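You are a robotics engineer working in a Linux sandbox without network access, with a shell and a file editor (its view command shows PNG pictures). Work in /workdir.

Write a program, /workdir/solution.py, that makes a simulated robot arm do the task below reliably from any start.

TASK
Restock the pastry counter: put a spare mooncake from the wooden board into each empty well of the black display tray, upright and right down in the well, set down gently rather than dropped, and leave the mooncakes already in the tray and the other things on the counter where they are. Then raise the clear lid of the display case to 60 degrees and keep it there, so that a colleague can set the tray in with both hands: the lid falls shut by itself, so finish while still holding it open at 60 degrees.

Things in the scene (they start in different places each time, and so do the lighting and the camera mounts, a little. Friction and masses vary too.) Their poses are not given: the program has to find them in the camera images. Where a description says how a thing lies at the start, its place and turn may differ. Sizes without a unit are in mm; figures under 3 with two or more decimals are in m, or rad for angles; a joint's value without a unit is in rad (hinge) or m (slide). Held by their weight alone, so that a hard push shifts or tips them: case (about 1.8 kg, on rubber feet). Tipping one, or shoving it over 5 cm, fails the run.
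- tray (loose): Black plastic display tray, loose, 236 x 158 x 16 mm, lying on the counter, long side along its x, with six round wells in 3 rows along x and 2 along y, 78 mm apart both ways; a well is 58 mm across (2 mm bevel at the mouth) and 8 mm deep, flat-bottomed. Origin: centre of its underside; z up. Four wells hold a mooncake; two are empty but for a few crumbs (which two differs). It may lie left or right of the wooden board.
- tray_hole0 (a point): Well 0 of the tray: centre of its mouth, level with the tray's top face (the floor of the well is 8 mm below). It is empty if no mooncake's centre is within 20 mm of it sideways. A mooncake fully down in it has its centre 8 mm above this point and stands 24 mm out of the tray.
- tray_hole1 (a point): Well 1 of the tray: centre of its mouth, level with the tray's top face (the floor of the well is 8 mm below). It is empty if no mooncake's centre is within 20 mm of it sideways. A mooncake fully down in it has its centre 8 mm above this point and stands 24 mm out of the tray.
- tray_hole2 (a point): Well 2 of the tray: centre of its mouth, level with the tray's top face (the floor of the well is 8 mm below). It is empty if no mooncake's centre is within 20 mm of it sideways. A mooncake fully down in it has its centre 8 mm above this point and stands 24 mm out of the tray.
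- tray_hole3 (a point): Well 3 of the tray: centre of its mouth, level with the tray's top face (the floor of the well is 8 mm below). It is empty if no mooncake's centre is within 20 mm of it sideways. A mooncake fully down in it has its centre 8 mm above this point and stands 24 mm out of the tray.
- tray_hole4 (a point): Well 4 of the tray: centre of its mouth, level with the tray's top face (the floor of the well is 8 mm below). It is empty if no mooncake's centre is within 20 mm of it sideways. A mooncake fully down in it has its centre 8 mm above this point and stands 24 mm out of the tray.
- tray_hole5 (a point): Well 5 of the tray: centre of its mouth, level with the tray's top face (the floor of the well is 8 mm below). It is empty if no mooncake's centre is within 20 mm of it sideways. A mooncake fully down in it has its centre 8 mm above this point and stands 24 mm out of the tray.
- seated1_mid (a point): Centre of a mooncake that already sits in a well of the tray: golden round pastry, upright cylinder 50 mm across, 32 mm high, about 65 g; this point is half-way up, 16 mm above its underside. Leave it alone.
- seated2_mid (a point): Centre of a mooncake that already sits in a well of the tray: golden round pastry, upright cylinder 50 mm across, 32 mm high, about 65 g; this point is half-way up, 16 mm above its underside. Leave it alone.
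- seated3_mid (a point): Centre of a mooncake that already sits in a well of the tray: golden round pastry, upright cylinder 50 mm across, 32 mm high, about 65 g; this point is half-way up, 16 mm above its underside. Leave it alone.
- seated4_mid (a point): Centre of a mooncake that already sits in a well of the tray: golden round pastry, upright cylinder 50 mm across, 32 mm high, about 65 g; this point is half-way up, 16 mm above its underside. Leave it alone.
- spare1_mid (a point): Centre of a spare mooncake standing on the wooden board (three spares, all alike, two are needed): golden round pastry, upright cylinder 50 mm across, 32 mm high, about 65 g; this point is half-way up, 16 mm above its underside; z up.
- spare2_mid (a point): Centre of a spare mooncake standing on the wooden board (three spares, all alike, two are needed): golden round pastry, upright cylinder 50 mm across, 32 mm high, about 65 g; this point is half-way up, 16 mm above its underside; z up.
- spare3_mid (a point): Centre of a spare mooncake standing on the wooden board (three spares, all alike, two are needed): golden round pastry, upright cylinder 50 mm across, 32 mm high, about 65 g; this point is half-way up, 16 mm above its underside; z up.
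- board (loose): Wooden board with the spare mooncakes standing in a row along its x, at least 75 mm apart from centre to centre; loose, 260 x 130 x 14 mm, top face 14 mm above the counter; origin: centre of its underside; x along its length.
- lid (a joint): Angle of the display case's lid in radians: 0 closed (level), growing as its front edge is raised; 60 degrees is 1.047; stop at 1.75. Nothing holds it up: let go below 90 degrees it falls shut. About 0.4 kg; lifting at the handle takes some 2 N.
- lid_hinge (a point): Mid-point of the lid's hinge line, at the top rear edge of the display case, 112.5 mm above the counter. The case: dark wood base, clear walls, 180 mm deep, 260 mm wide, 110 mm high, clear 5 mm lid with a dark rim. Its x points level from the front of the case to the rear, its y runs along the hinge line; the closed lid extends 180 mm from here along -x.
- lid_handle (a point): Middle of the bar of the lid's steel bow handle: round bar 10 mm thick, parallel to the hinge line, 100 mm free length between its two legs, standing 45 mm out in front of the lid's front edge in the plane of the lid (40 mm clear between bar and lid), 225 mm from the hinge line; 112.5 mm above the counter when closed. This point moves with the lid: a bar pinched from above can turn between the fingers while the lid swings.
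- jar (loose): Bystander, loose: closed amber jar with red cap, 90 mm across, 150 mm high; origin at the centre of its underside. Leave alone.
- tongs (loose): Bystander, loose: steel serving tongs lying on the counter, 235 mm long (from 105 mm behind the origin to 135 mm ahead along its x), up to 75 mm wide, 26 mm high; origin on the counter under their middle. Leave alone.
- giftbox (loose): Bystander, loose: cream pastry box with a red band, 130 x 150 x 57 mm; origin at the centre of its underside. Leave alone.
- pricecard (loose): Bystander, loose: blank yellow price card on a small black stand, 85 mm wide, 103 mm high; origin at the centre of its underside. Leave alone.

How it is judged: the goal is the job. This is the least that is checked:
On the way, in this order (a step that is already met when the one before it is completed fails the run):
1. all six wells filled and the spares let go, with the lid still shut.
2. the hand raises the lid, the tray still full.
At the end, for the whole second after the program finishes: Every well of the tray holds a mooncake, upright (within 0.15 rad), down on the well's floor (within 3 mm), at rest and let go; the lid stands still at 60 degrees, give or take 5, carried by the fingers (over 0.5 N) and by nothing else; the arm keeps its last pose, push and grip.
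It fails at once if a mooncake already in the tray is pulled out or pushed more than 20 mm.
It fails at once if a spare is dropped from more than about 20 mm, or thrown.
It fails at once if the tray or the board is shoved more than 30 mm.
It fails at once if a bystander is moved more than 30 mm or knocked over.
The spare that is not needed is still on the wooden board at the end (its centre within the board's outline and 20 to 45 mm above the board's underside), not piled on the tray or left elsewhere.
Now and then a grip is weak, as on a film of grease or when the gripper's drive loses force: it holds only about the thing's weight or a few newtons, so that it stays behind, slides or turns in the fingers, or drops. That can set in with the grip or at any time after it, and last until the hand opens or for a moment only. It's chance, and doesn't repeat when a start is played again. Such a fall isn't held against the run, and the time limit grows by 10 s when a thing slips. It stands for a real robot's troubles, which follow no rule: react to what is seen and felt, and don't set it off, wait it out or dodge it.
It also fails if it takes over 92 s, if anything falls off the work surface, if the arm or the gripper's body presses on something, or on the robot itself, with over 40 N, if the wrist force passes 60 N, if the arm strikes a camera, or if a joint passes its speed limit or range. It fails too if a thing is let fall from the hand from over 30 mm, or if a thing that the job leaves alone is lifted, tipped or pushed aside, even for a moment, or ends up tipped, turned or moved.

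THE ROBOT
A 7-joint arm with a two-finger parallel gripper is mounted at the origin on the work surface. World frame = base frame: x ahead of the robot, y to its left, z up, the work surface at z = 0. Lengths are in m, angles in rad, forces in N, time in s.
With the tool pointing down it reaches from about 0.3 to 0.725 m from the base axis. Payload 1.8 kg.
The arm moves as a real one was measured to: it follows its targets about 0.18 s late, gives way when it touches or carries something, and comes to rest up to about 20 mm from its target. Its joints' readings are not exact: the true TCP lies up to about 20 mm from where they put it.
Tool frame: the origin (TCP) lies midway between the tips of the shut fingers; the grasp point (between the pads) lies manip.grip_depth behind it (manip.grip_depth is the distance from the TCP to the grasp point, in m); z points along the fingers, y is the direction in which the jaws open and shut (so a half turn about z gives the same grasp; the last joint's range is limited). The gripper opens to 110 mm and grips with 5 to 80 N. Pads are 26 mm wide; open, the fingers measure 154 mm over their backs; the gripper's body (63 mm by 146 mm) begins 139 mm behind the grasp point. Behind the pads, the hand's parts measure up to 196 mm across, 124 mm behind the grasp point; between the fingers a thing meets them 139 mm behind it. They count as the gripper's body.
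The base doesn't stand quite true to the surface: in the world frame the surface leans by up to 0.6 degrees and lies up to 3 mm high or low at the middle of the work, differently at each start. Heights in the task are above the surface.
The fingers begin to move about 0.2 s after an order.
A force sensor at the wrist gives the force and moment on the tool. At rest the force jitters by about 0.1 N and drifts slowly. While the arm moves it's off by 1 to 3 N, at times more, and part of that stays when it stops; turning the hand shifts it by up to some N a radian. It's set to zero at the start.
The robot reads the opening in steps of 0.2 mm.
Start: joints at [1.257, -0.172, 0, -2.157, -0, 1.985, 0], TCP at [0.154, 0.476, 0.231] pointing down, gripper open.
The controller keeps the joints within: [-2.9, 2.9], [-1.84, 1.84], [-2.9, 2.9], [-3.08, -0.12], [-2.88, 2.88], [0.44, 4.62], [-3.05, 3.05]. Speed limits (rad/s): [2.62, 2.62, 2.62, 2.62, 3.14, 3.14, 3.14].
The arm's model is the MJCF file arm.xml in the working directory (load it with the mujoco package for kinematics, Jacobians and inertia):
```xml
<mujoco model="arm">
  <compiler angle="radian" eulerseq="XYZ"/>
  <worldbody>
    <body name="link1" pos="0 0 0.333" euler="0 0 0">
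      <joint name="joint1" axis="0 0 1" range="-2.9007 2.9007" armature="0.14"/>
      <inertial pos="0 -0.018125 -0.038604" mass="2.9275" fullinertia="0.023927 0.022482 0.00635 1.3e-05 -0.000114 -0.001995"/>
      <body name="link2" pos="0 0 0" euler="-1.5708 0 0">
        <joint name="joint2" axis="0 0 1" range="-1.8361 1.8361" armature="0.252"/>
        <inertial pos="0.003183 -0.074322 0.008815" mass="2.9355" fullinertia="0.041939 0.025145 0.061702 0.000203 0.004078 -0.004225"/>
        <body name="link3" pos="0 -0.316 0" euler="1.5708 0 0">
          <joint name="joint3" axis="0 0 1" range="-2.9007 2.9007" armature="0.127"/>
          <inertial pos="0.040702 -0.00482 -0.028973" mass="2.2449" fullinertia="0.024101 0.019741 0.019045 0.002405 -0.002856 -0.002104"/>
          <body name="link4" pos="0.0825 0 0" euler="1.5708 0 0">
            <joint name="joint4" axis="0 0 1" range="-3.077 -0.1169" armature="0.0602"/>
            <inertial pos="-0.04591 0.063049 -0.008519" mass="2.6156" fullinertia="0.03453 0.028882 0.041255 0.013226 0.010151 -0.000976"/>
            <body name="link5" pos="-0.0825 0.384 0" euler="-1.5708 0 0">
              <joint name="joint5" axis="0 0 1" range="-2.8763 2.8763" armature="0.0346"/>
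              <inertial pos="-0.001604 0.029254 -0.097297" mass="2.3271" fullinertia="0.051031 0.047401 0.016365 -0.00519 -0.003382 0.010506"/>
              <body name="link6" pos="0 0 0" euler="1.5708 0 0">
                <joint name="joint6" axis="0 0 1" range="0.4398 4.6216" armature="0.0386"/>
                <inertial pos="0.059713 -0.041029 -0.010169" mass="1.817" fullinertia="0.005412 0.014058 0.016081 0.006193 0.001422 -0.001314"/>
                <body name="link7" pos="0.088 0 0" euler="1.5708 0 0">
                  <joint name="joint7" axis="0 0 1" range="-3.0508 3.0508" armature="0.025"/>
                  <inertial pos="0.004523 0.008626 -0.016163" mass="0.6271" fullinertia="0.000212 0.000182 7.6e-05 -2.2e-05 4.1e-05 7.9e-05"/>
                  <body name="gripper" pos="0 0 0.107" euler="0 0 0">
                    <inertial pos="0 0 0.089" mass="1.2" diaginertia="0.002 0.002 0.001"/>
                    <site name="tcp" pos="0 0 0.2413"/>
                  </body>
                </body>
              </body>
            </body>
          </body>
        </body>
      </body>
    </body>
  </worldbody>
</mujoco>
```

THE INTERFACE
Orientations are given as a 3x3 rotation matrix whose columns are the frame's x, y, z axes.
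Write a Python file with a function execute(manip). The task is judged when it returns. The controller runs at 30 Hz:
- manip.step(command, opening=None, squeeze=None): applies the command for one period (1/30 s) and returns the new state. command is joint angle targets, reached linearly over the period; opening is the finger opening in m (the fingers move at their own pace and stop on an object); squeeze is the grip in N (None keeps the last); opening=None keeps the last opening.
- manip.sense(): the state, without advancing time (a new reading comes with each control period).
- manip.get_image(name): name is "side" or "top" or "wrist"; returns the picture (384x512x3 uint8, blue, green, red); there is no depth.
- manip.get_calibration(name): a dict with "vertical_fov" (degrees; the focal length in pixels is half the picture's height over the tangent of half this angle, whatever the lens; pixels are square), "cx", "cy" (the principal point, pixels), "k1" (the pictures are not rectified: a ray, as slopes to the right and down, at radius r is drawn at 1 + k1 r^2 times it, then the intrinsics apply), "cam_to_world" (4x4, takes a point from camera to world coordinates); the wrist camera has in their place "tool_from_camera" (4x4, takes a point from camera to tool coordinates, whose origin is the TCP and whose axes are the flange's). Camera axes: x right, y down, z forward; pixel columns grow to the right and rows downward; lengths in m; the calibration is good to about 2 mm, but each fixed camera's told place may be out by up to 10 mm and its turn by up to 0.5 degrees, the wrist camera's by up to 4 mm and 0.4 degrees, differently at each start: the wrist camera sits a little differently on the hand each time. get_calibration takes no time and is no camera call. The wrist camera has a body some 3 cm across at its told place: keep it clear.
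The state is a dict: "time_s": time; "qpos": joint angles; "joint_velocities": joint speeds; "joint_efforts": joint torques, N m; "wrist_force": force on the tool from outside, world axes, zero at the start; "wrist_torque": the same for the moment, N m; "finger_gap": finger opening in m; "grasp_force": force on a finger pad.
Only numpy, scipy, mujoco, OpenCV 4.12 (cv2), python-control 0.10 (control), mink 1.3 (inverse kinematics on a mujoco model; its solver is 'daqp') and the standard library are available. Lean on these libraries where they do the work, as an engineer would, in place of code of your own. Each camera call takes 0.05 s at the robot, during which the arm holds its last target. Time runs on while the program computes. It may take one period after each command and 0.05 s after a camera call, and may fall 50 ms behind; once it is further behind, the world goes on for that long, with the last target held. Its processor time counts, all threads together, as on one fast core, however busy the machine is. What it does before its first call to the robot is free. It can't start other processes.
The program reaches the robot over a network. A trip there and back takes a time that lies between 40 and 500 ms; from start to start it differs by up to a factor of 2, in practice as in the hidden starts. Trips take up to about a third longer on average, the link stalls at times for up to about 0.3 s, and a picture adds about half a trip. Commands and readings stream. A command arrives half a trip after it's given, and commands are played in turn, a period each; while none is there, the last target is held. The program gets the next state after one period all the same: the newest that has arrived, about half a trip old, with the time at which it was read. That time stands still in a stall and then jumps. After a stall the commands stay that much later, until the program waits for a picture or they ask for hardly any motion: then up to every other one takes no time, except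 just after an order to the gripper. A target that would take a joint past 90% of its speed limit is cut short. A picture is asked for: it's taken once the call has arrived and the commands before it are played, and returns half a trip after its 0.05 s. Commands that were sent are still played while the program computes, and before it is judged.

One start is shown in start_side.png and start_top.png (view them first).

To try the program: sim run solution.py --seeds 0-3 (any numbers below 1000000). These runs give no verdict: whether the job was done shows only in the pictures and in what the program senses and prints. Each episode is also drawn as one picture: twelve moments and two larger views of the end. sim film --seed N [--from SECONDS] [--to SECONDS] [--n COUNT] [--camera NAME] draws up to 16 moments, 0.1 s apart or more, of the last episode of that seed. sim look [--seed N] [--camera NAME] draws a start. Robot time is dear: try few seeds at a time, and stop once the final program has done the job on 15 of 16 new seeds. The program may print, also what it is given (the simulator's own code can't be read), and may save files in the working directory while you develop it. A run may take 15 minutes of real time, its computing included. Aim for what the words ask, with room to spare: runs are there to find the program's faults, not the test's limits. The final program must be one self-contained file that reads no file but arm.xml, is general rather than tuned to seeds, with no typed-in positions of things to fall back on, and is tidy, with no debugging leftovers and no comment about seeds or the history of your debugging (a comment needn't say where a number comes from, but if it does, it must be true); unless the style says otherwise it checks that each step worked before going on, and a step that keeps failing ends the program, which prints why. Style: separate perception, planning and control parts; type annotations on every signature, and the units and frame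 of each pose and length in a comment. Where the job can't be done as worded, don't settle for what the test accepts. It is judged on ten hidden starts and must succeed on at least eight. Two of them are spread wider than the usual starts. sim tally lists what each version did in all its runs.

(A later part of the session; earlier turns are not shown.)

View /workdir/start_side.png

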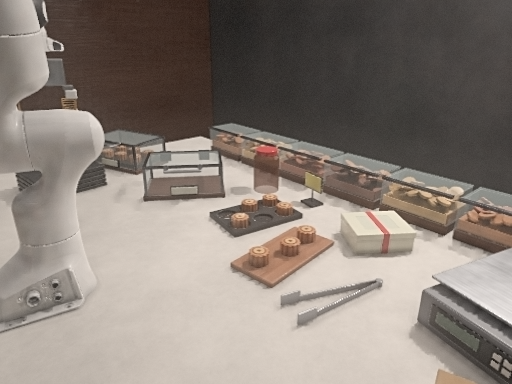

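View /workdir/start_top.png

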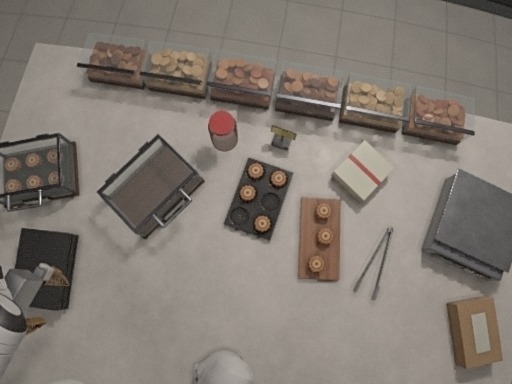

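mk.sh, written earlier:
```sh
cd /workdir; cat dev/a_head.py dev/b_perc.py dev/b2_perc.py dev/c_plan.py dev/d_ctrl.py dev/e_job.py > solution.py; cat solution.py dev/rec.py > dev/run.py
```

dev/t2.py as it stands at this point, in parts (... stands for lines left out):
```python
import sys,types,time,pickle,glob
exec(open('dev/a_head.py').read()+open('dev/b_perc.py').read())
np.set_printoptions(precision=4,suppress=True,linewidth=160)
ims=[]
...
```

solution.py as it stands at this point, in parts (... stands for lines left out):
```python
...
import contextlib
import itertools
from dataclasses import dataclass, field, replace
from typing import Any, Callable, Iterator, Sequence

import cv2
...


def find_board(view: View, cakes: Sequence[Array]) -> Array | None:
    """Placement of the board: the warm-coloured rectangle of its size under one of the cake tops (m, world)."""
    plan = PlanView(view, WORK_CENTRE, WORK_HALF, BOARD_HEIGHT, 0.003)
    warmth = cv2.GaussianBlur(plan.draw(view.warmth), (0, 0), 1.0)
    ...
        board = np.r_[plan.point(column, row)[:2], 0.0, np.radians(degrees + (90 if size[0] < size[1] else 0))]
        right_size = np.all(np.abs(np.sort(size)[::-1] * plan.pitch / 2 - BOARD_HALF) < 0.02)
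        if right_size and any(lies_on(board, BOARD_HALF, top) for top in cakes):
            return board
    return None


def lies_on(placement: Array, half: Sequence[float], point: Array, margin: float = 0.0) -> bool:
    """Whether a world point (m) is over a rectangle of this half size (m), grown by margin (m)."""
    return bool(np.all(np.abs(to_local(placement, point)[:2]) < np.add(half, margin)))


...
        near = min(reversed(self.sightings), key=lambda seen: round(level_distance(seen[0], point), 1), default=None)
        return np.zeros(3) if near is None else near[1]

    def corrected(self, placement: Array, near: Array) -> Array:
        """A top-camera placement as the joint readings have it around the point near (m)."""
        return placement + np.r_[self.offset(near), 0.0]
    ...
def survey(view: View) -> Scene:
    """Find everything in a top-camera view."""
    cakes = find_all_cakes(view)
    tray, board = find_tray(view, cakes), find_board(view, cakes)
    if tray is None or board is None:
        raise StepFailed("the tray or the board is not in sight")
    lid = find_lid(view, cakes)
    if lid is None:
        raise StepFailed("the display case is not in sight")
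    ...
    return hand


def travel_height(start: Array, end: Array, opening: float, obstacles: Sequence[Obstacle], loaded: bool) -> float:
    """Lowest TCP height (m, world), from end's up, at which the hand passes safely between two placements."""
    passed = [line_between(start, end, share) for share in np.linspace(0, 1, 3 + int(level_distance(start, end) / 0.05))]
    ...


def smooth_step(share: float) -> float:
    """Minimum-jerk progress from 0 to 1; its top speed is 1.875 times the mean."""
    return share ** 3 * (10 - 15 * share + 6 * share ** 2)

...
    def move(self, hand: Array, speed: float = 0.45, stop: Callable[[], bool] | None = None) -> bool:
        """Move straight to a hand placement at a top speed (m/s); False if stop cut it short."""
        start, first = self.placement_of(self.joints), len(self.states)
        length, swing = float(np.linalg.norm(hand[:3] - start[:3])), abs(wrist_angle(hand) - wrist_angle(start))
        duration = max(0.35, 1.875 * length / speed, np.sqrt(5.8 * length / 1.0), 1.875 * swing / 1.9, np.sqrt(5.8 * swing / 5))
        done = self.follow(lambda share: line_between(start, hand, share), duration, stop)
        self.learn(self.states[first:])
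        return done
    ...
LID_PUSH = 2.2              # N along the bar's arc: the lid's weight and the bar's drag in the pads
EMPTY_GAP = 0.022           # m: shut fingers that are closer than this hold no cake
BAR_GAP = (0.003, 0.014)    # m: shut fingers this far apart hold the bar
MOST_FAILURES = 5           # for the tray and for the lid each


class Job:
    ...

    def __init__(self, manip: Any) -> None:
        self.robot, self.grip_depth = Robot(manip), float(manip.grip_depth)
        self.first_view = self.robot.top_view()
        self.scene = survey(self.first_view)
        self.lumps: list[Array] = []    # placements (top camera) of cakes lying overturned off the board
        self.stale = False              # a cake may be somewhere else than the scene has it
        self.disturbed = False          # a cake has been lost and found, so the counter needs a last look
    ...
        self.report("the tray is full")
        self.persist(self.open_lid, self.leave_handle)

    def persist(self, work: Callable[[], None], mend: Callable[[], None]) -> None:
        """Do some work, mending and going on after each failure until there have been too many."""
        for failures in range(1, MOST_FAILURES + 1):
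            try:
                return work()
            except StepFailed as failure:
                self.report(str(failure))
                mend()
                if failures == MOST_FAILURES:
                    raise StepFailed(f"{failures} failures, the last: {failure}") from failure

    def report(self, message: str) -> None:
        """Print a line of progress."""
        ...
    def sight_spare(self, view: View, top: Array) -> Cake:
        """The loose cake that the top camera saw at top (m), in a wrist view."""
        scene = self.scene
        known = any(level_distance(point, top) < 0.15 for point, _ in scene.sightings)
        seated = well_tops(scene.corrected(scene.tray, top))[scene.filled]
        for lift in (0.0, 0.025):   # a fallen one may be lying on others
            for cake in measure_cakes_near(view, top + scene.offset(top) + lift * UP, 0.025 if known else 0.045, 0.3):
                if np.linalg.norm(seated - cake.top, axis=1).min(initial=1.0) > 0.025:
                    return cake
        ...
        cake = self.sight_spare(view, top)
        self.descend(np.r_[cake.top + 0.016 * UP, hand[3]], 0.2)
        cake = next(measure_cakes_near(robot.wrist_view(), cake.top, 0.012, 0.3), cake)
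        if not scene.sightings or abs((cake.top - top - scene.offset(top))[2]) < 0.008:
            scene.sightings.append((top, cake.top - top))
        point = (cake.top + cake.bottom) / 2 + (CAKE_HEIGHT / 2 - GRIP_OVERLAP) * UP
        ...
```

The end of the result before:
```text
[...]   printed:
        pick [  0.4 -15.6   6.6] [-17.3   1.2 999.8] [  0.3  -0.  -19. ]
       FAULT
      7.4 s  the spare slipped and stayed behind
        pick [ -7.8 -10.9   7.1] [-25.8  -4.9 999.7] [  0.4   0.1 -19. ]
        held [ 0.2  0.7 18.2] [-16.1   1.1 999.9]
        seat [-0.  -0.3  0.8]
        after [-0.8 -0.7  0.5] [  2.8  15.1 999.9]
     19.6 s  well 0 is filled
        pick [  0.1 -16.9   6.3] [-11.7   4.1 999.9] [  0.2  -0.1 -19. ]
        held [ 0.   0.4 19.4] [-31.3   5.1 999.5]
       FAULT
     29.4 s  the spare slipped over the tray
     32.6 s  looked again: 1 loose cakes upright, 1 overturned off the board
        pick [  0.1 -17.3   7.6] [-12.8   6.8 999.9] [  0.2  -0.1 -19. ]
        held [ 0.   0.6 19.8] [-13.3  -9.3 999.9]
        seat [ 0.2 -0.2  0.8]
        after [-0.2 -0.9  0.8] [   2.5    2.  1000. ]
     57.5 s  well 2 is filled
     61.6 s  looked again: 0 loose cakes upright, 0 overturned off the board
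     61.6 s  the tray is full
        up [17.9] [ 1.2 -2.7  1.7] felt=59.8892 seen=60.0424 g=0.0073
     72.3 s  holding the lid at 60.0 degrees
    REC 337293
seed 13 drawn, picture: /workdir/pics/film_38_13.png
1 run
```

View /workdir/pics/film_38_13.png

View /workdir/pics/film_37_12.png

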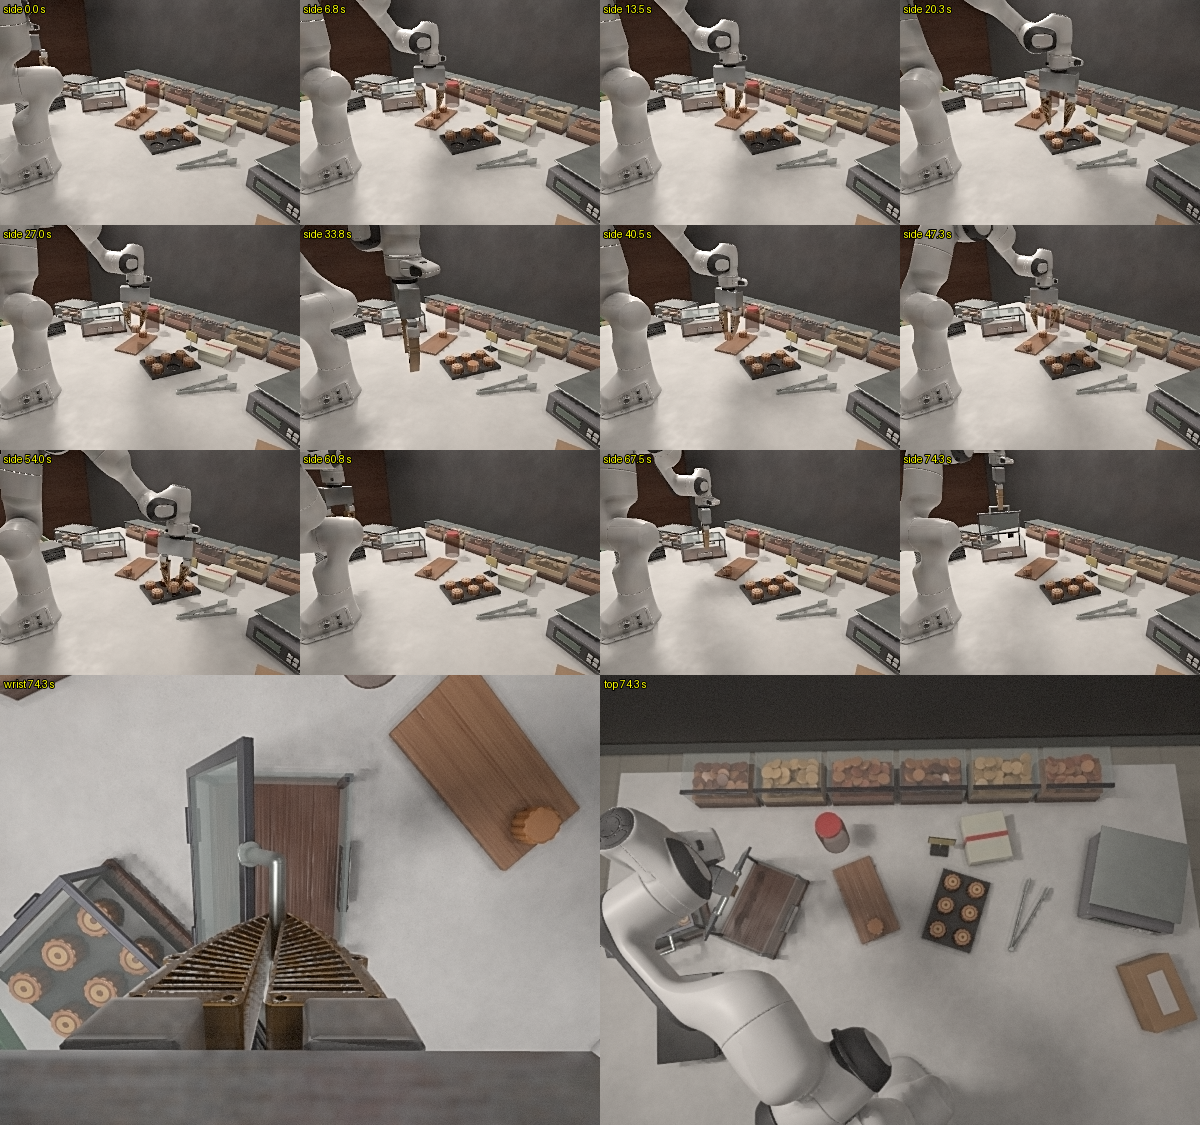

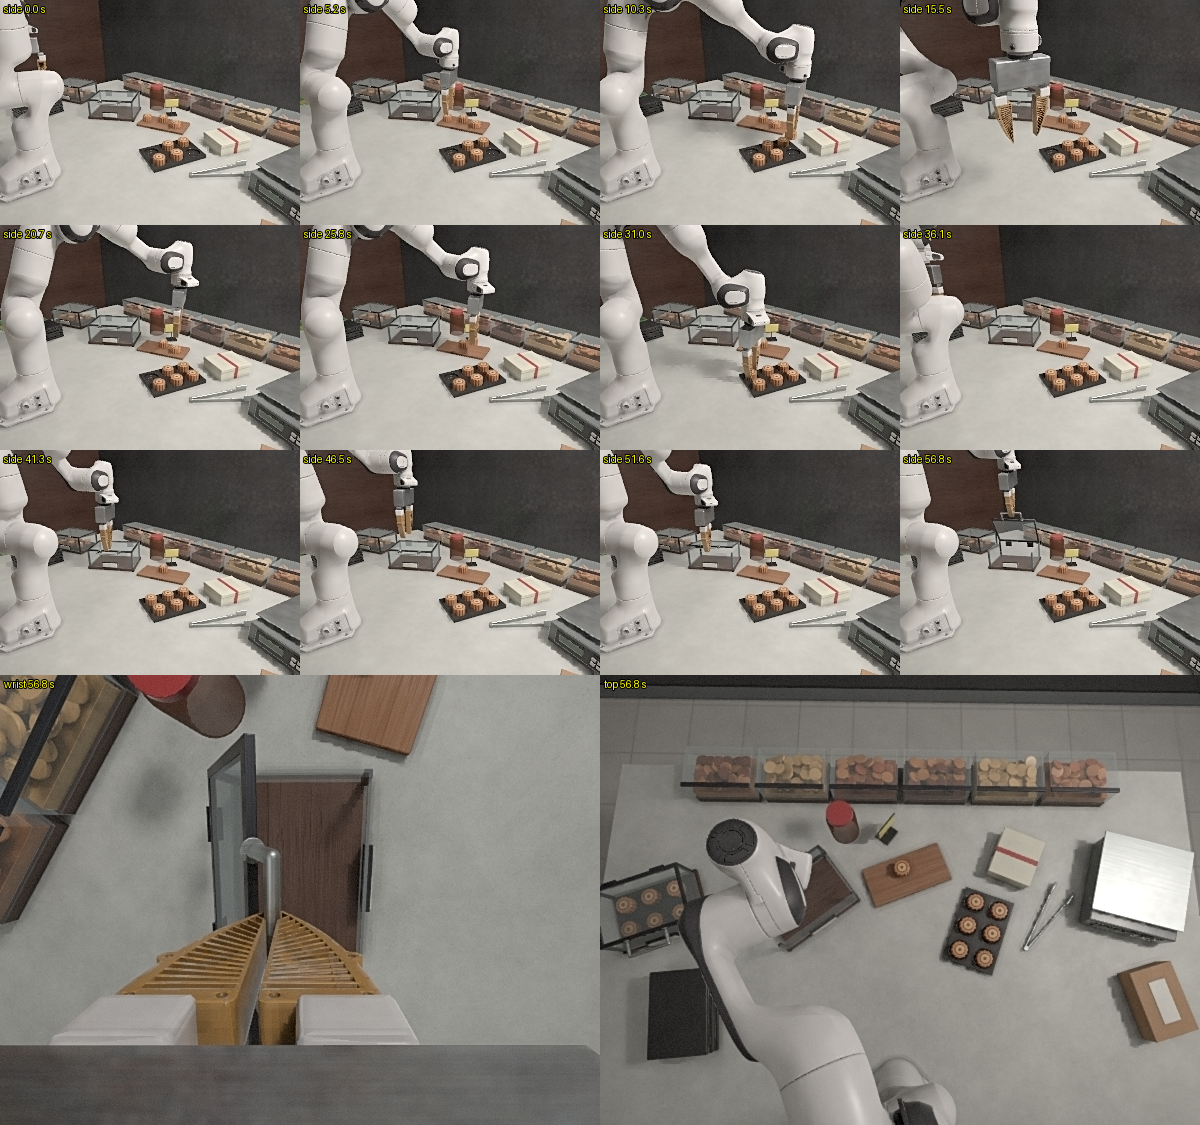

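```bash
cd /workdir; python - <<'E'
import re
s=open('dev/d_ctrl.py').read()
a=s.index("        length, swing = "); b=s.index("        done = self.follow")
s=s[:a]+'''        duration = move_duration(start, hand, speed)
'''+s[b:]
open('dev/d_ctrl.py','w').write(s)
s=open('dev/c_plan.py').read()
s=s.replace('''def travel_height''','''def move_duration(start: Array, end: Array, speed: float) -> float:
    """Time (s) for a smooth move between hand placements at a top TCP speed (m/s), well within the joints' limits."""
    hands = [line_between(start, end, share) for share in np.linspace(0, 1, 11)]
    base_turn, wrist_turn = 10 * np.abs(np.diff([(bearing(hand), wrist_angle(hand)) for hand in hands], axis=0)).max(axis=0)
    spans = np.array([np.linalg.norm(end[:3] - start[:3]), base_turn, wrist_turn])      # m, rad, rad
    by_speed, by_acceleration = 1.875 * spans / (speed, 1.5, 1.9), np.sqrt(5.8 * spans / (1.0, 4.0, 5.0))
    return float(max(0.35, *by_speed, *by_acceleration))


def travel_height''').replace('its top speed is 1.875 times the mean."""','its top speed is 1.875 and its top acceleration 5.8."""')
open('dev/c_plan.py','w').write(s)

s=open('dev/b_perc.py').read()
s=s.replace('''    """Placement of the board: the warm-coloured rectangle of its size under one of the cake tops (m, world)."""''','''    """Placement of the board, given the tops (m, world) of the cakes that are not in the tray, best seen first.

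    It is the warm-coloured rectangle of its size under one of them or, failing that, lies along their row.
    """''')
s=s.replace('''            return board
    return None
''','''            return board
    if len(cakes) < 3:
        return None
    first, last = max(itertools.combinations(cakes[:3], 2), key=lambda pair: level_distance(*pair))
    board = np.r_[(first + last)[:2] / 2, 0.0, np.arctan2(*(last - first)[1::-1])]
    return board if all(lies_on(board, BOARD_HALF, top) for top in cakes[:3]) else None
''')
open('dev/b_perc.py','w').write(s)
s=open('dev/b2_perc.py').read()
s=s.replace('''    tray, board = find_tray(view, cakes), find_board(view, cakes)
    if tray is None or board is None:
        raise StepFailed("the tray or the board is not in sight")
''','''    tray = find_tray(view, cakes)
    if tray is None:
        raise StepFailed("the tray is not in sight")
    board = find_board(view, [top for top in cakes if np.hypot(*top[:2]) < REACH[1] and not lies_on(tray, TRAY_HALF, top)])
    if board is None:
        raise StepFailed("the board is not in sight")
''')
s=s.replace('''    def corrected(''','''    def sighted_near(self, point: Array) -> bool:
        """Whether the offset has been measured near a top-camera point (m)."""
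        return any(level_distance(seen, point) < 0.15 for seen, _ in self.sightings)

    def corrected(''')
open('dev/b2_perc.py','w').write(s)

s=open('dev/e_job.py').read()
s=s.replace("        known = any(level_distance(point, top) < 0.15 for point, _ in scene.sightings)\n","        radius = 0.025 if scene.sighted_near(top) else 0.045\n").replace("0.025 if known else 0.045, 0.3)","radius, 0.3)")
s=s.replace("if not scene.sightings or abs((cake.top - top - scene.offset(top))[2]) < 0.008:","if not scene.sighted_near(top) or np.abs(cake.top - top - scene.offset(top)).max() < 0.006:")
s=s.replace('''        self.first_view = self.robot.top_view()
        self.scene = survey(self.first_view)
''','''        self.first_view, self.scene = self.persist(self.first_look, lambda: self.robot.hold(0.1))
''')
s=s.replace('''    def persist(self, work: Callable[[], None], mend: Callable[[], None]) -> None:
        """Do some work, mending and going on after each failure until there have been too many."""
        for failures in range(1, MOST_FAILURES + 1):
            try:
                return work()
            except StepFailed as failure:
                self.report(str(failure))
                mend()
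                if failures == MOST_FAILURES:
                    raise StepFailed(f"{failures} failures, the last: {failure}") from failure
''','''    def first_look(self) -> tuple[View, Scene]:
        """A top-camera view of the untouched counter, and what it shows."""
        view = self.robot.top_view()
        return view, survey(view)

    def persist(self, work: Callable[[], Result], mend: Callable[[], None]) -> Result:
        """Do some work, mending and going on after each failure until there have been too many."""
        reason = ""
        for _ in range(MOST_FAILURES):
            try:
                return work()
            except StepFailed as failure:
                reason = str(failure)
                self.report(reason)
                mend()
        raise StepFailed(f"{MOST_FAILURES} failures, the last: {reason}")
''')
s=s.replace("MOST_FAILURES = 5           # for the tray and for the lid each\n","MOST_FAILURES = 5           # for the survey, the tray and the lid each\nResult = TypeVar(\"Result\")\n")
s=re.sub(r"def dbg\(.*?\n\n\n","",s,flags=re.S)
s="".join(l for l in s.splitlines(True) if "dbg(" not in l)
open('dev/e_job.py','w').write(s)
E
sed -i 's/Iterator, Sequence$/Iterator, Sequence, TypeVar/' dev/a_head.py; sh dev/mk.sh; awk 'length>120{print FNR": "length": "$0}' solution.py; wc -l solution.py; python dev/t8.py | grep -v held; sed -n '/^# The job/,$p' solution.py
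```

```text
277: 123:     pattern = np.array([-0.55, 0.0, -0.55, -0.25], np.float32)[np.digitize(np.hypot(*np.meshgrid(fine, fine)), CAKE_RINGS)]
283: 124:     rows, columns = np.nonzero((match > least_match) & (match == cv2.dilate(match, np.ones((2 * size + 1,) * 2, np.uint8))))
344: 125:         mask &= np.linalg.norm(plan.pixels - view.project(point), axis=2) > 0.031 * view.focal / (view.pose[2, 3] - point[2])
418: 123:     fit = fit_outline(view, model, guess, [0.01, 0.01, spread, 0.05, 0.02, 0.02], (8, 3, 1.5), min_step=0.06, boldness=2.0,
419: 124:                       anchors=lambda values: ((well_tops(values)[seated][wells] - tops) / (0.0008, 0.0008, 0.0005)).ravel())
430: 124:     mask = cv2.morphologyEx((warmth > np.median(warmth) + 0.10).astype(np.uint8), cv2.MORPH_OPEN, np.ones((5, 5), np.uint8))
514: 124:     rough = search_lid(view, WORK_CENTRE, WORK_HALF[1], [HINGE_HEIGHT], np.radians(np.arange(-150, 151, 4)), 0.005, allowed)
541: 121:         return to_world(values[:4], swing.apply(points - hinge) + hinge), swing.apply(normals) @ turn(values[3]).T, signs
659: 123:     board = find_board(view, [top for top in cakes if np.hypot(*top[:2]) < REACH[1] and not lies_on(tray, TRAY_HALF, top)])
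732: 124:     base_turn, wrist_turn = 10 * np.abs(np.diff([(bearing(hand), wrist_angle(hand)) for hand in hands], axis=0)).max(axis=0)
740: 121:     passed = [line_between(start, end, share) for share in np.linspace(0, 1, 3 + int(level_distance(start, end) / 0.05))]
778: 121:     spots = to_world(scene.board, np.array([[x, 0.0, BOARD_HEIGHT + CAKE_HEIGHT] for x in np.linspace(-0.09, 0.09, 13)]))
1014: 121:             if self.state["time_s"] > self.states[-3]["time_s"] and np.abs(self.state["joint_velocities"]).max() < 0.012:
1114: 124:         view.hide(transform(self.tool_pose, np.array(list(itertools.product((-0.05, 0.05), (-0.11, 0.11), (-0.15, 0.03))))))
1178: 126:         if not robot.move(np.r_[hand[:2], height, hand[3]], 0.3 if loaded else 0.5, lambda: loaded and robot.gap < EMPTY_GAP):
1239: 121:         self.report(f"looked again: {len(scene.spares)} loose cakes upright, {len(self.lumps)} overturned off the board")
1279: 127:         if well is not None and not scene.filled[well] and self.is_seated(view, well, scene.corrected(scene.tray, top), 0.044):
1331: 125:         upright = [measure_cake(view, top, 0.05) for top in find_cakes(view, spot, (0.11, 0.11), floor + CAKE_HEIGHT, 0.002)]
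1439: 121:         fit = measure_lid(view, find_lid_near(view, lid, lid[2] + np.linspace(-0.02, 0.02, 5), 0.002), (4, 2, 1.5), 0.02)
1492 solution.py
283585 [88 87 87 86 84 84 77 61] 3 4 [0.15, 0.057, 0.103, 0.103, 0.103]
303195 [89 89 87 86 86 86 85 73] 3 4 [0.15, 0.057, 0.103, 0.103]
304497 [90 90 87 84 75 73 69] 3 4 [0.15, 0.057, 0.103, 0.103, 0.103]
308559 [89 88 86 84 84 82 77] 3 4 [0.15, 0.057, 0.103, 0.103]
309805 [89 88 85 84 83 81 79 67 65] 3 4 [0.15, 0.057, 0.103, 0.103]
310190 [89 86 82 80 79 79 78 72 71] 3 4 [0.15, 0.057, 0.103, 0.103]
310638 [91 90 83 81 81 80 79] 3 4 [0.15, 0.057, 0.103, 0.103, 0.103]
311075 [87 87 87 86 84 84 82 68] 3 4 [0.15, 0.057, 0.103, 0.103, 0.103]
312425 [86 85 85 83 80 80 79 61] 3 4 [0.15, 0.057, 0.103]
313980 [91 89 83 80 79 78 72] 3 4 [0.15, 0.057, 0.103, 0.103, 0.103, 0.103, 0.103]
321972 [92 91 87 83 83 80 74 73] 3 4 [0.15, 0.057, 0.103]
327483 [92 87 83 81 78 77 74] 3 4 [0.15, 0.057, 0.103, 0.103]
331575 [90 89 86 85 84 83 74 71 66] 3 4 [0.15, 0.057, 0.103, 0.103, 0.103]
337293 [93 92 85 85 83 82 80 78] 3 4 [0.15, 0.057, 0.103, 0.103, 0.103, 0.103, 0.103, 0.103, 0.103]
# The job
# ======================================================================================
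CAKE_SQUEEZE, BAR_SQUEEZE = 20.0, 18.0      # N
LID_PUSH = 2.2              # N along the bar's arc: the lid's weight and the bar's drag in the pads
EMPTY_GAP = 0.022           # m: shut fingers that are closer than this hold no cake
BAR_GAP = (0.003, 0.014)    # m: shut fingers this far apart hold the bar
MOST_FAILURES = 5           # for the survey, the tray and the lid each
Result = TypeVar("Result")


class Job:
    """Fills the wells, then raises the lid, checking each step and mending what went wrong."""

    def __init__(self, manip: Any) -> None:
        self.robot, self.grip_depth = Robot(manip), float(manip.grip_depth)
        self.first_view, self.scene = self.persist(self.first_look, lambda: self.robot.hold(0.1))
        self.lumps: list[Array] = []    # placements (top camera) of cakes lying overturned off the board
        self.stale = False              # a cake may be somewhere else than the scene has it
        self.disturbed = False          # a cake has been lost and found, so the counter needs a last look

    def run(self) -> None:
        """Do the whole job."""
        self.persist(self.restock, self.free_hand)
        self.report("the tray is full")
        self.persist(self.open_lid, self.leave_handle)

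    def first_look(self) -> tuple[View, Scene]:
        """A top-camera view of the untouched counter, and what it shows."""
        view = self.robot.top_view()
        return view, survey(view)

    def persist(self, work: Callable[[], Result], mend: Callable[[], None]) -> Result:
        """Do some work, mending and going on after each failure until there have been too many."""
        reason = ""
        for _ in range(MOST_FAILURES):
            try:
                return work()
            except StepFailed as failure:
                reason = str(failure)
                self.report(reason)
                mend()
        raise StepFailed(f"{MOST_FAILURES} failures, the last: {reason}")

    def report(self, message: str) -> None:
        """Print a line of progress."""
        print(f"{self.robot.state['time_s']:5.1f} s  {message}")

    # ---- Getting about ---------------------------------------------------------------
    def travel(self, hand: Array, opening: float | None) -> None:
        """Go to a hand placement or above it, over whatever is in the way.

        The fingers take opening (m) once they are clear; None means that they hold a cake, which is watched.
        """
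        robot, loaded = self.robot, opening is None
        start = robot.placement_of(robot.joints)
        height = travel_height(start, hand, max(robot.gap, opening or 0.0), self.scene.obstacles(hand), loaded)
        if start[2] < height - 0.008:
            self.rise(height)
        robot.opening = opening or 0.0
        if not robot.move(np.r_[hand[:2], height, hand[3]], 0.3 if loaded else 0.5, lambda: loaded and robot.gap < EMPTY_GAP):
            raise StepFailed("the spare slipped out on the way")

    def rise(self, height: float) -> None:
        """Move straight up to a TCP height (m, world)."""
        hand = self.robot.placement_of(self.robot.joints)
        if hand[2] < height:
            self.robot.move(np.r_[hand[:2], height, hand[3]], 0.25)

    def descend(self, hand: Array, speed: float) -> None:
        """Move down to a hand placement at a top speed (m/s), expecting to touch nothing."""
        if not self.robot.move(hand, speed, self.robot.bump_guard(7.0)):
            raise StepFailed("the hand met something on the way down")

    def touch_down(self, hand: Array) -> bool:
        """Lower the held cake slowly, at most to a hand placement; whether it was felt to land."""
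        robot, before = self.robot, self.robot.force[2]
        robot.move(hand, 0.035, lambda: robot.force[2] - before > 2.5)
        robot.settle()
        robot.adopt_reading()
        return bool(robot.force[2] - before > 1.0)

    # ---- Mooncakes -------------------------------------------------------------------
    def restock(self) -> None:
        """Fill the empty wells, using up fallen cakes first, and leave no cake lying about."""
        scene = self.scene
        for _ in range(12):
            if self.stale:
                self.look_again()
            if self.lumps:
                self.pick_overturned(self.lumps.pop())
                self.set_aside(upright=False)
            elif not all(scene.filled):
                if not scene.spares:
                    self.stale = True
                    raise StepFailed("no upright spare is in sight")
                well = scene.filled.index(False)
                if self.pick(*plan_picking(scene, scene.strays() or scene.spares, plan_placing(scene, well))):
                    self.place(well)
            elif scene.strays():
                if self.pick(*plan_picking(scene, scene.strays(), self.robot.hand)):
                    self.set_aside(upright=True)
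            elif self.disturbed:
                self.stale = True
            else:
                return
        raise StepFailed("the cakes do not stay where they are put")

    def look_again(self) -> None:
        """Move the arm aside and find where the loose cakes are now."""
        robot, scene = self.robot, self.scene
        self.travel(plan_parking(robot.hand, scene.lid if all(scene.filled) else robot.hand), CAKE_OPENING)
        robot.settle(0.1)
        view = robot.top_view()
        cakes = find_all_cakes(view)
        scene.sort_cakes(view, cakes)
        known = [*cakes, *well_tops(scene.tray)[scene.filled]]
        lumps = find_lumps(view, np.r_[WORK_CENTRE, CAKE_RADIUS], WORK_HALF, 0.002, known, self.first_view)
        self.lumps = [lump for lump in lumps if REACH[0] < np.hypot(*lump[:2]) < REACH[1]
                      and not lies_on(scene.board, BOARD_HALF, lump[:3])]
        self.stale, self.disturbed = False, not all(scene.filled)
        self.report(f"looked again: {len(scene.spares)} loose cakes upright, {len(self.lumps)} overturned off the board")

    def free_hand(self) -> None:
        """After a failure: lift the hand above the cakes and put down what is still in it."""
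        robot = self.robot
        robot.settle()
        robot.adopt_reading()
        self.rise(CARRY_HEIGHT + self.scene.offset(robot.hand)[2])
        if robot.opening == 0.0 and robot.gap > EMPTY_GAP:
            self.stale = True
            with contextlib.suppress(StepFailed):   # it fell after all; the next look finds it
                self.set_aside(upright=True)

    def sight_spare(self, view: View, top: Array) -> Cake:
        """The loose cake that the top camera saw at top (m), in a wrist view."""
        scene = self.scene
        radius = 0.025 if scene.sighted_near(top) else 0.045
        seated = well_tops(scene.corrected(scene.tray, top))[scene.filled]
        for lift in (0.0, 0.025):   # a fallen one may be lying on others
            for cake in measure_cakes_near(view, top + scene.offset(top) + lift * UP, radius, 0.3):
                if np.linalg.norm(seated - cake.top, axis=1).min(initial=1.0) > 0.025:
                    return cake
        self.stale = True
        raise StepFailed("the spare is not where it was seen")

    def held_cake(self, view: View) -> Cake | None:
        """The cake between the fingers (world frame), if it is seen there; it is marked as covering the view."""
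        tcp = self.robot.hand[:3]
        cake = next(measure_cakes_near(view, tcp + (GRIP_OVERLAP - 0.004) * UP, 0.014, 0.3), None)
        if cake is None or self.robot.gap < EMPTY_GAP or cake.top[2] < tcp[2] - 0.004:
            return None
        rim = (CAKE_RADIUS + 0.002) * np.array([turn(angle)[:, 0] for angle in np.linspace(0, 2 * np.pi, 16)])
        view.hide(np.vstack([cake.top + rim, cake.bottom + rim]))
        return cake

    def pick(self, top: Array, hand: Array) -> bool:
        """Lift the cake seen at top (m) with a hand placed as planned; False if it proves to be seated in a well."""
        robot, scene = self.robot, self.scene
        self.travel(hand + [0.0, 0.0, 0.085, 0.0], CAKE_OPENING)
        view, well = robot.wrist_view(), scene.well_under(top)
        if well is not None and not scene.filled[well] and self.is_seated(view, well, scene.corrected(scene.tray, top), 0.044):
            scene.filled[well] = True
            scene.forget(top)
            self.report(f"well {well} is filled")
            return False
        cake = self.sight_spare(view, top)
        self.descend(np.r_[cake.top + 0.016 * UP, hand[3]], 0.2)
        cake = next(measure_cakes_near(robot.wrist_view(), cake.top, 0.012, 0.3), cake)
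        if not scene.sighted_near(top) or np.abs(cake.top - top - scene.offset(top)).max() < 0.006:
            scene.sightings.append((top, cake.top - top))
        point = (cake.top + cake.bottom) / 2 + (CAKE_HEIGHT / 2 - GRIP_OVERLAP) * UP
        point[2] = max(point[2], LOWEST_TIP + scene.offset(top)[2])
        if abs(self.grasp(np.r_[point, hand[3]]) - 2 * CAKE_RADIUS) > 0.008:
            robot.open_to(CAKE_OPENING)
            raise StepFailed("the fingers did not close on the spare")
        self.rise(max(CARRY_HEIGHT + scene.offset(top)[2], cake.top[2] + 0.025))
        held = self.held_cake(robot.wrist_view())
        if robot.gap < EMPTY_GAP:
            raise StepFailed("the spare slipped and stayed behind")
        scene.forget(top)
        if held is None or held.tilt > 0.15 or held.top[2] < robot.hand[2] + 0.008:
            raise StepFailed("the spare is askew or low in the fingers")
        return True

    def grasp(self, hand: Array) -> float:
        """Go down to a hand placement and shut the fingers; returns their gap (m).

        If the fingers land on something, their places are avoided from then on.
        """
        robot, scene = self.robot, self.scene
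        bumped = robot.bump_guard(4.0)
        reached = robot.move(hand, 0.1, robot.bump_guard(7.0))
        robot.settle(0.1)
        if not reached or (bumped() and robot.hand[2] > hand[2] + 0.005):
            fingers = to_world(hand, np.array([[0.0, side * (robot.gap / 2 + 0.01), 0.0] for side in (-1, 1)]))
            scene.furniture += [Obstacle(np.r_[(point - scene.offset(point))[:2], 0.0, 0.0], (0.0, 0.0), 0.008, 0.04)
                                for point in fingers]
            raise StepFailed("the fingers met something on the way down")
        gap = robot.close(CAKE_SQUEEZE)
        robot.adopt_reading()
        return gap

    def pick_overturned(self, lump: Array) -> None:
        """Lift a cake that lies on its side or upside down at a top-camera placement."""
        robot, scene = self.robot, self.scene
        self.stale, rough = True, scene.corrected(lump, lump)
        floor = scene.floor_under(lump[:3]) + scene.offset(lump)[2]
        spot = np.r_[rough[:2], floor + CAKE_RADIUS]
        hand = hand_at(spot + 0.09 * UP, bearing(spot))
        hand[:3] -= turn(hand[3]) @ (robot.tool_from_camera[:3, 3] * [1, -1, 0])    # the camera right above it
        self.travel(hand, FULL_OPENING)
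        view = robot.wrist_view()
        upright = [measure_cake(view, top, 0.05) for top in find_cakes(view, spot, (0.11, 0.11), floor + CAKE_HEIGHT, 0.002)]
        seen = find_lumps(view, spot, (0.07, 0.07), 0.001, [cake.top for cake in upright if cake is not None])
        found = min((other for other in seen if level_distance(other, spot) < 0.025),
                    key=lambda other: level_distance(other, spot), default=rough)
        hand = plan_rescue(scene, np.r_[found[:2], floor + LOWEST_TIP, found[3]])
        self.travel(hand + [0.0, 0.0, 0.06, 0.0], CAKE_OPENING)
        if self.grasp(hand) < EMPTY_GAP:
            raise StepFailed("the fingers did not close on the overturned cake")
        self.rise(floor + CARRY_HEIGHT)

    def set_aside(self, upright: bool) -> None:
        """Put the held cake down on a free part of the board; if it is upright it is a spare again."""
        robot, scene = self.robot, self.scene
        top, hand = plan_setting_aside(scene, robot.hand)
        floor, self.stale = BOARD_HEIGHT + scene.offset(top)[2], True
        self.travel(np.r_[hand[:2], floor + CARRY_HEIGHT - 0.01, hand[3]], None)
        robot.move(np.r_[hand[:2], floor + 0.04, hand[3]], 0.12, robot.bump_guard(5.0))
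        robot.settle()
        self.touch_down(np.r_[hand[:2], floor + 0.003, hand[3]])
        self.stale = robot.gap < EMPTY_GAP
        robot.open_to(CAKE_OPENING)
        self.rise(floor + CARRY_HEIGHT - 0.01)
        if upright:
            scene.spares.append(top)
        elif not self.stale:
            scene.furniture.append(Obstacle(np.r_[top[:2], 0.0, 0.0], (0.0, 0.0), 0.03, BOARD_HEIGHT + 2 * CAKE_RADIUS))

    def place(self, well: int) -> None:
        """Carry the held cake to a well, seat it, let go and check it."""
        robot, scene = self.robot, self.scene
        spot, hand, self.stale = well_tops(scene.tray)[well], plan_placing(scene, well), True
        self.travel(np.r_[hand[:2], CARRY_HEIGHT + scene.offset(spot)[2], hand[3]], None)
        tray, goal = self.seat(well)
        robot.open_to(RELEASE_OPENING)
        self.rise(goal[2] + 0.04)
        if not self.is_seated(robot.wrist_view(), well, tray, 0.004):
            raise StepFailed(f"the cake is not properly down in well {well}")
        scene.filled[well], self.stale = True, False
        self.report(f"well {well} is filled")

    def seat(self, well: int) -> tuple[Array, Array]:
        """Steer the held cake down into a well; returns the tray's placement and the cake's top (m, world)."""
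        robot, scene = self.robot, self.scene
        spot = well_tops(scene.tray)[well]
        tray, radius, height_spread, tolerance = scene.corrected(scene.tray, spot), 0.044, 0.02, 0.0015
        for _ in range(7):
            view = robot.wrist_view()
            held = self.held_cake(view)
            if held is None or held.tilt > 0.25:
                raise StepFailed("the spare slipped over the tray")
            tray = measure_tray(view, tray, scene.filled, radius, height_spread)
            if tray is None:
                raise StepFailed("the tray cannot be made out")
            goal = well_tops(tray)[well]
            scene.sightings.append((spot, goal - spot))
            radius, height_spread, tolerance = 0.004, 0.003, tolerance + 0.0003
            error = goal - CAKE_HEIGHT * UP - held.bottom
            seated = robot.hand + np.r_[error, 0.0]
            if np.hypot(*error[:2]) > tolerance or error[2] < -0.03:
                self.descend(seated + [0.0, 0.0, 0.019, 0.0], 0.15)
                continue
            if not self.touch_down(seated - [0.0, 0.0, 0.004, 0.0]):
                self.touch_down(seated - [0.0, 0.0, 0.007, 0.0])
            if robot.hand[2] < seated[2] + 0.004:
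                return tray, goal
            self.report("the cake stands on the well's rim")
            self.rise(seated[2] + 0.019)
        raise StepFailed(f"the spare does not go into well {well}")

    def is_seated(self, view: View, well: int, guess: Array, radius: float) -> bool:
        """Whether a wrist view shows a cake right down in a well of the tray, itself within radius (m) of guess."""
        tray = measure_tray(view, guess, self.scene.filled, radius, 0.003 + radius / 3)
        if tray is None:
            return False
        goal = well_tops(tray)[well]
        cake = next(measure_cakes_near(view, goal, 0.012, 0.3), None)
        return (cake is not None and level_distance(cake.top, goal) < 0.007
                and cake.top[2] - goal[2] < 0.003 and cake.axis @ attitude(tray)[:, 2] > np.cos(0.1))

    # ---- The lid ---------------------------------------------------------------------
    def open_lid(self) -> None:
        """Raise the lid to its goal and see that it stays there; a poor grip is taken back down."""
        robot = self.robot
        swing = self.grip_handle()
        strained, commanded, change = robot.bump_guard(12.0), 0.0, LID_GOAL
        for _ in range(4):
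            commanded = self.swing_lid(swing, commanded, commanded + change, strained)
            view = robot.wrist_view(relax=False)
            self.check_bar()
            felt, depth = swing.state(robot.tool_pose)
            seen = measure_lid_angle(view, swing.lid, felt)
            angle = felt if seen is None else (felt + seen) / 2
            if depth < 0.006 or strained():
                break
            change = LID_GOAL - angle
            if abs(change) < np.radians(1.5):
                self.report(f"holding the lid at {np.degrees(angle):.1f} degrees")
                return
        self.swing_lid(swing, commanded, 0.0, lambda: False)
        robot.open_to(BAR_OPENING)
        raise StepFailed("the lid could not be held securely at its angle")

    def grip_handle(self) -> LidSwing:
        """Pinch the bar of the shut lid from above."""
        robot, scene = self.robot, self.scene
        lid = scene.corrected(scene.lid, scene.lid)
        self.travel(plan_handle_grip(lid) + [0.0, 0.0, 0.10, 0.0], FULL_OPENING)
        view = robot.wrist_view()
        fit = measure_lid(view, find_lid_near(view, lid, lid[2] + np.linspace(-0.02, 0.02, 5), 0.002), (4, 2, 1.5), 0.02)
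        scene.sightings.append((scene.lid[:3], (fit.values - scene.lid)[:3]))
        if fit.support < 0.5:
            raise StepFailed("the handle cannot be made out")
        lid, robot.opening = fit.values, BAR_OPENING
        self.descend(plan_handle_grip(lid) + [0.0, 0.0, 0.025, 0.0], 0.15)
        fit = measure_lid(robot.wrist_view(), lid, (5, 2, 1.5), 0.002)
        if fit.support > 0.5 and level_distance(fit.values, lid) < 0.006:
            lid = fit.values
        # A little deeper than the grasp point: the bar rolls toward the tips as it turns.
        self.descend(plan_handle_grip(lid) - [0.0, 0.0, self.grip_depth + 0.005, 0.0], 0.1)
        gap = robot.close(BAR_SQUEEZE)
        robot.settle(0.1)
        robot.adopt_reading()
        if not BAR_GAP[0] < gap < BAR_GAP[1]:
            robot.open_to(BAR_OPENING)
            raise StepFailed("the fingers did not close on the bar")
        return LidSwing(lid, robot.hand)

    def swing_lid(self, swing: LidSwing, start: float, end: float, strained: Callable[[], bool]) -> float:
        """Take the bar along its arc between two lid angles (rad); returns the last angle commanded."""
        robot, angle = self.robot, start

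        def path(share: float) -> Array:
            nonlocal angle
            angle = start + share * (end - start)
            robot.push = LID_PUSH * min(1.0, angle / 0.02) * swing.tangent(angle)
            return swing.hand(angle)

        robot.follow(path, max(0.7, 3.5 * np.sqrt(abs(end - start))), lambda: robot.gap < BAR_GAP[0] or strained())
        robot.settle()
        self.check_bar()
        return angle

    def check_bar(self) -> None:
        """Fail if the shut fingers have lost the bar."""
        if self.robot.gap < BAR_GAP[0]:
            raise StepFailed("the bar slipped out of the fingers")

    def leave_handle(self) -> None:
        """After a failure: lift the empty hand clear of the lid."""
        robot = self.robot
        robot.push = np.zeros(3)
        robot.settle()
        robot.adopt_reading()
        self.rise(self.scene.corrected(self.scene.lid, self.scene.lid)[2] + 0.10)


def execute(manip: Any) -> None:
    """Do the job; if a step keeps failing, stop and say why."""
    try:
        Job(manip).run()
    except StepFailed as failure:
        print(f"Stopped: {failure}")
```

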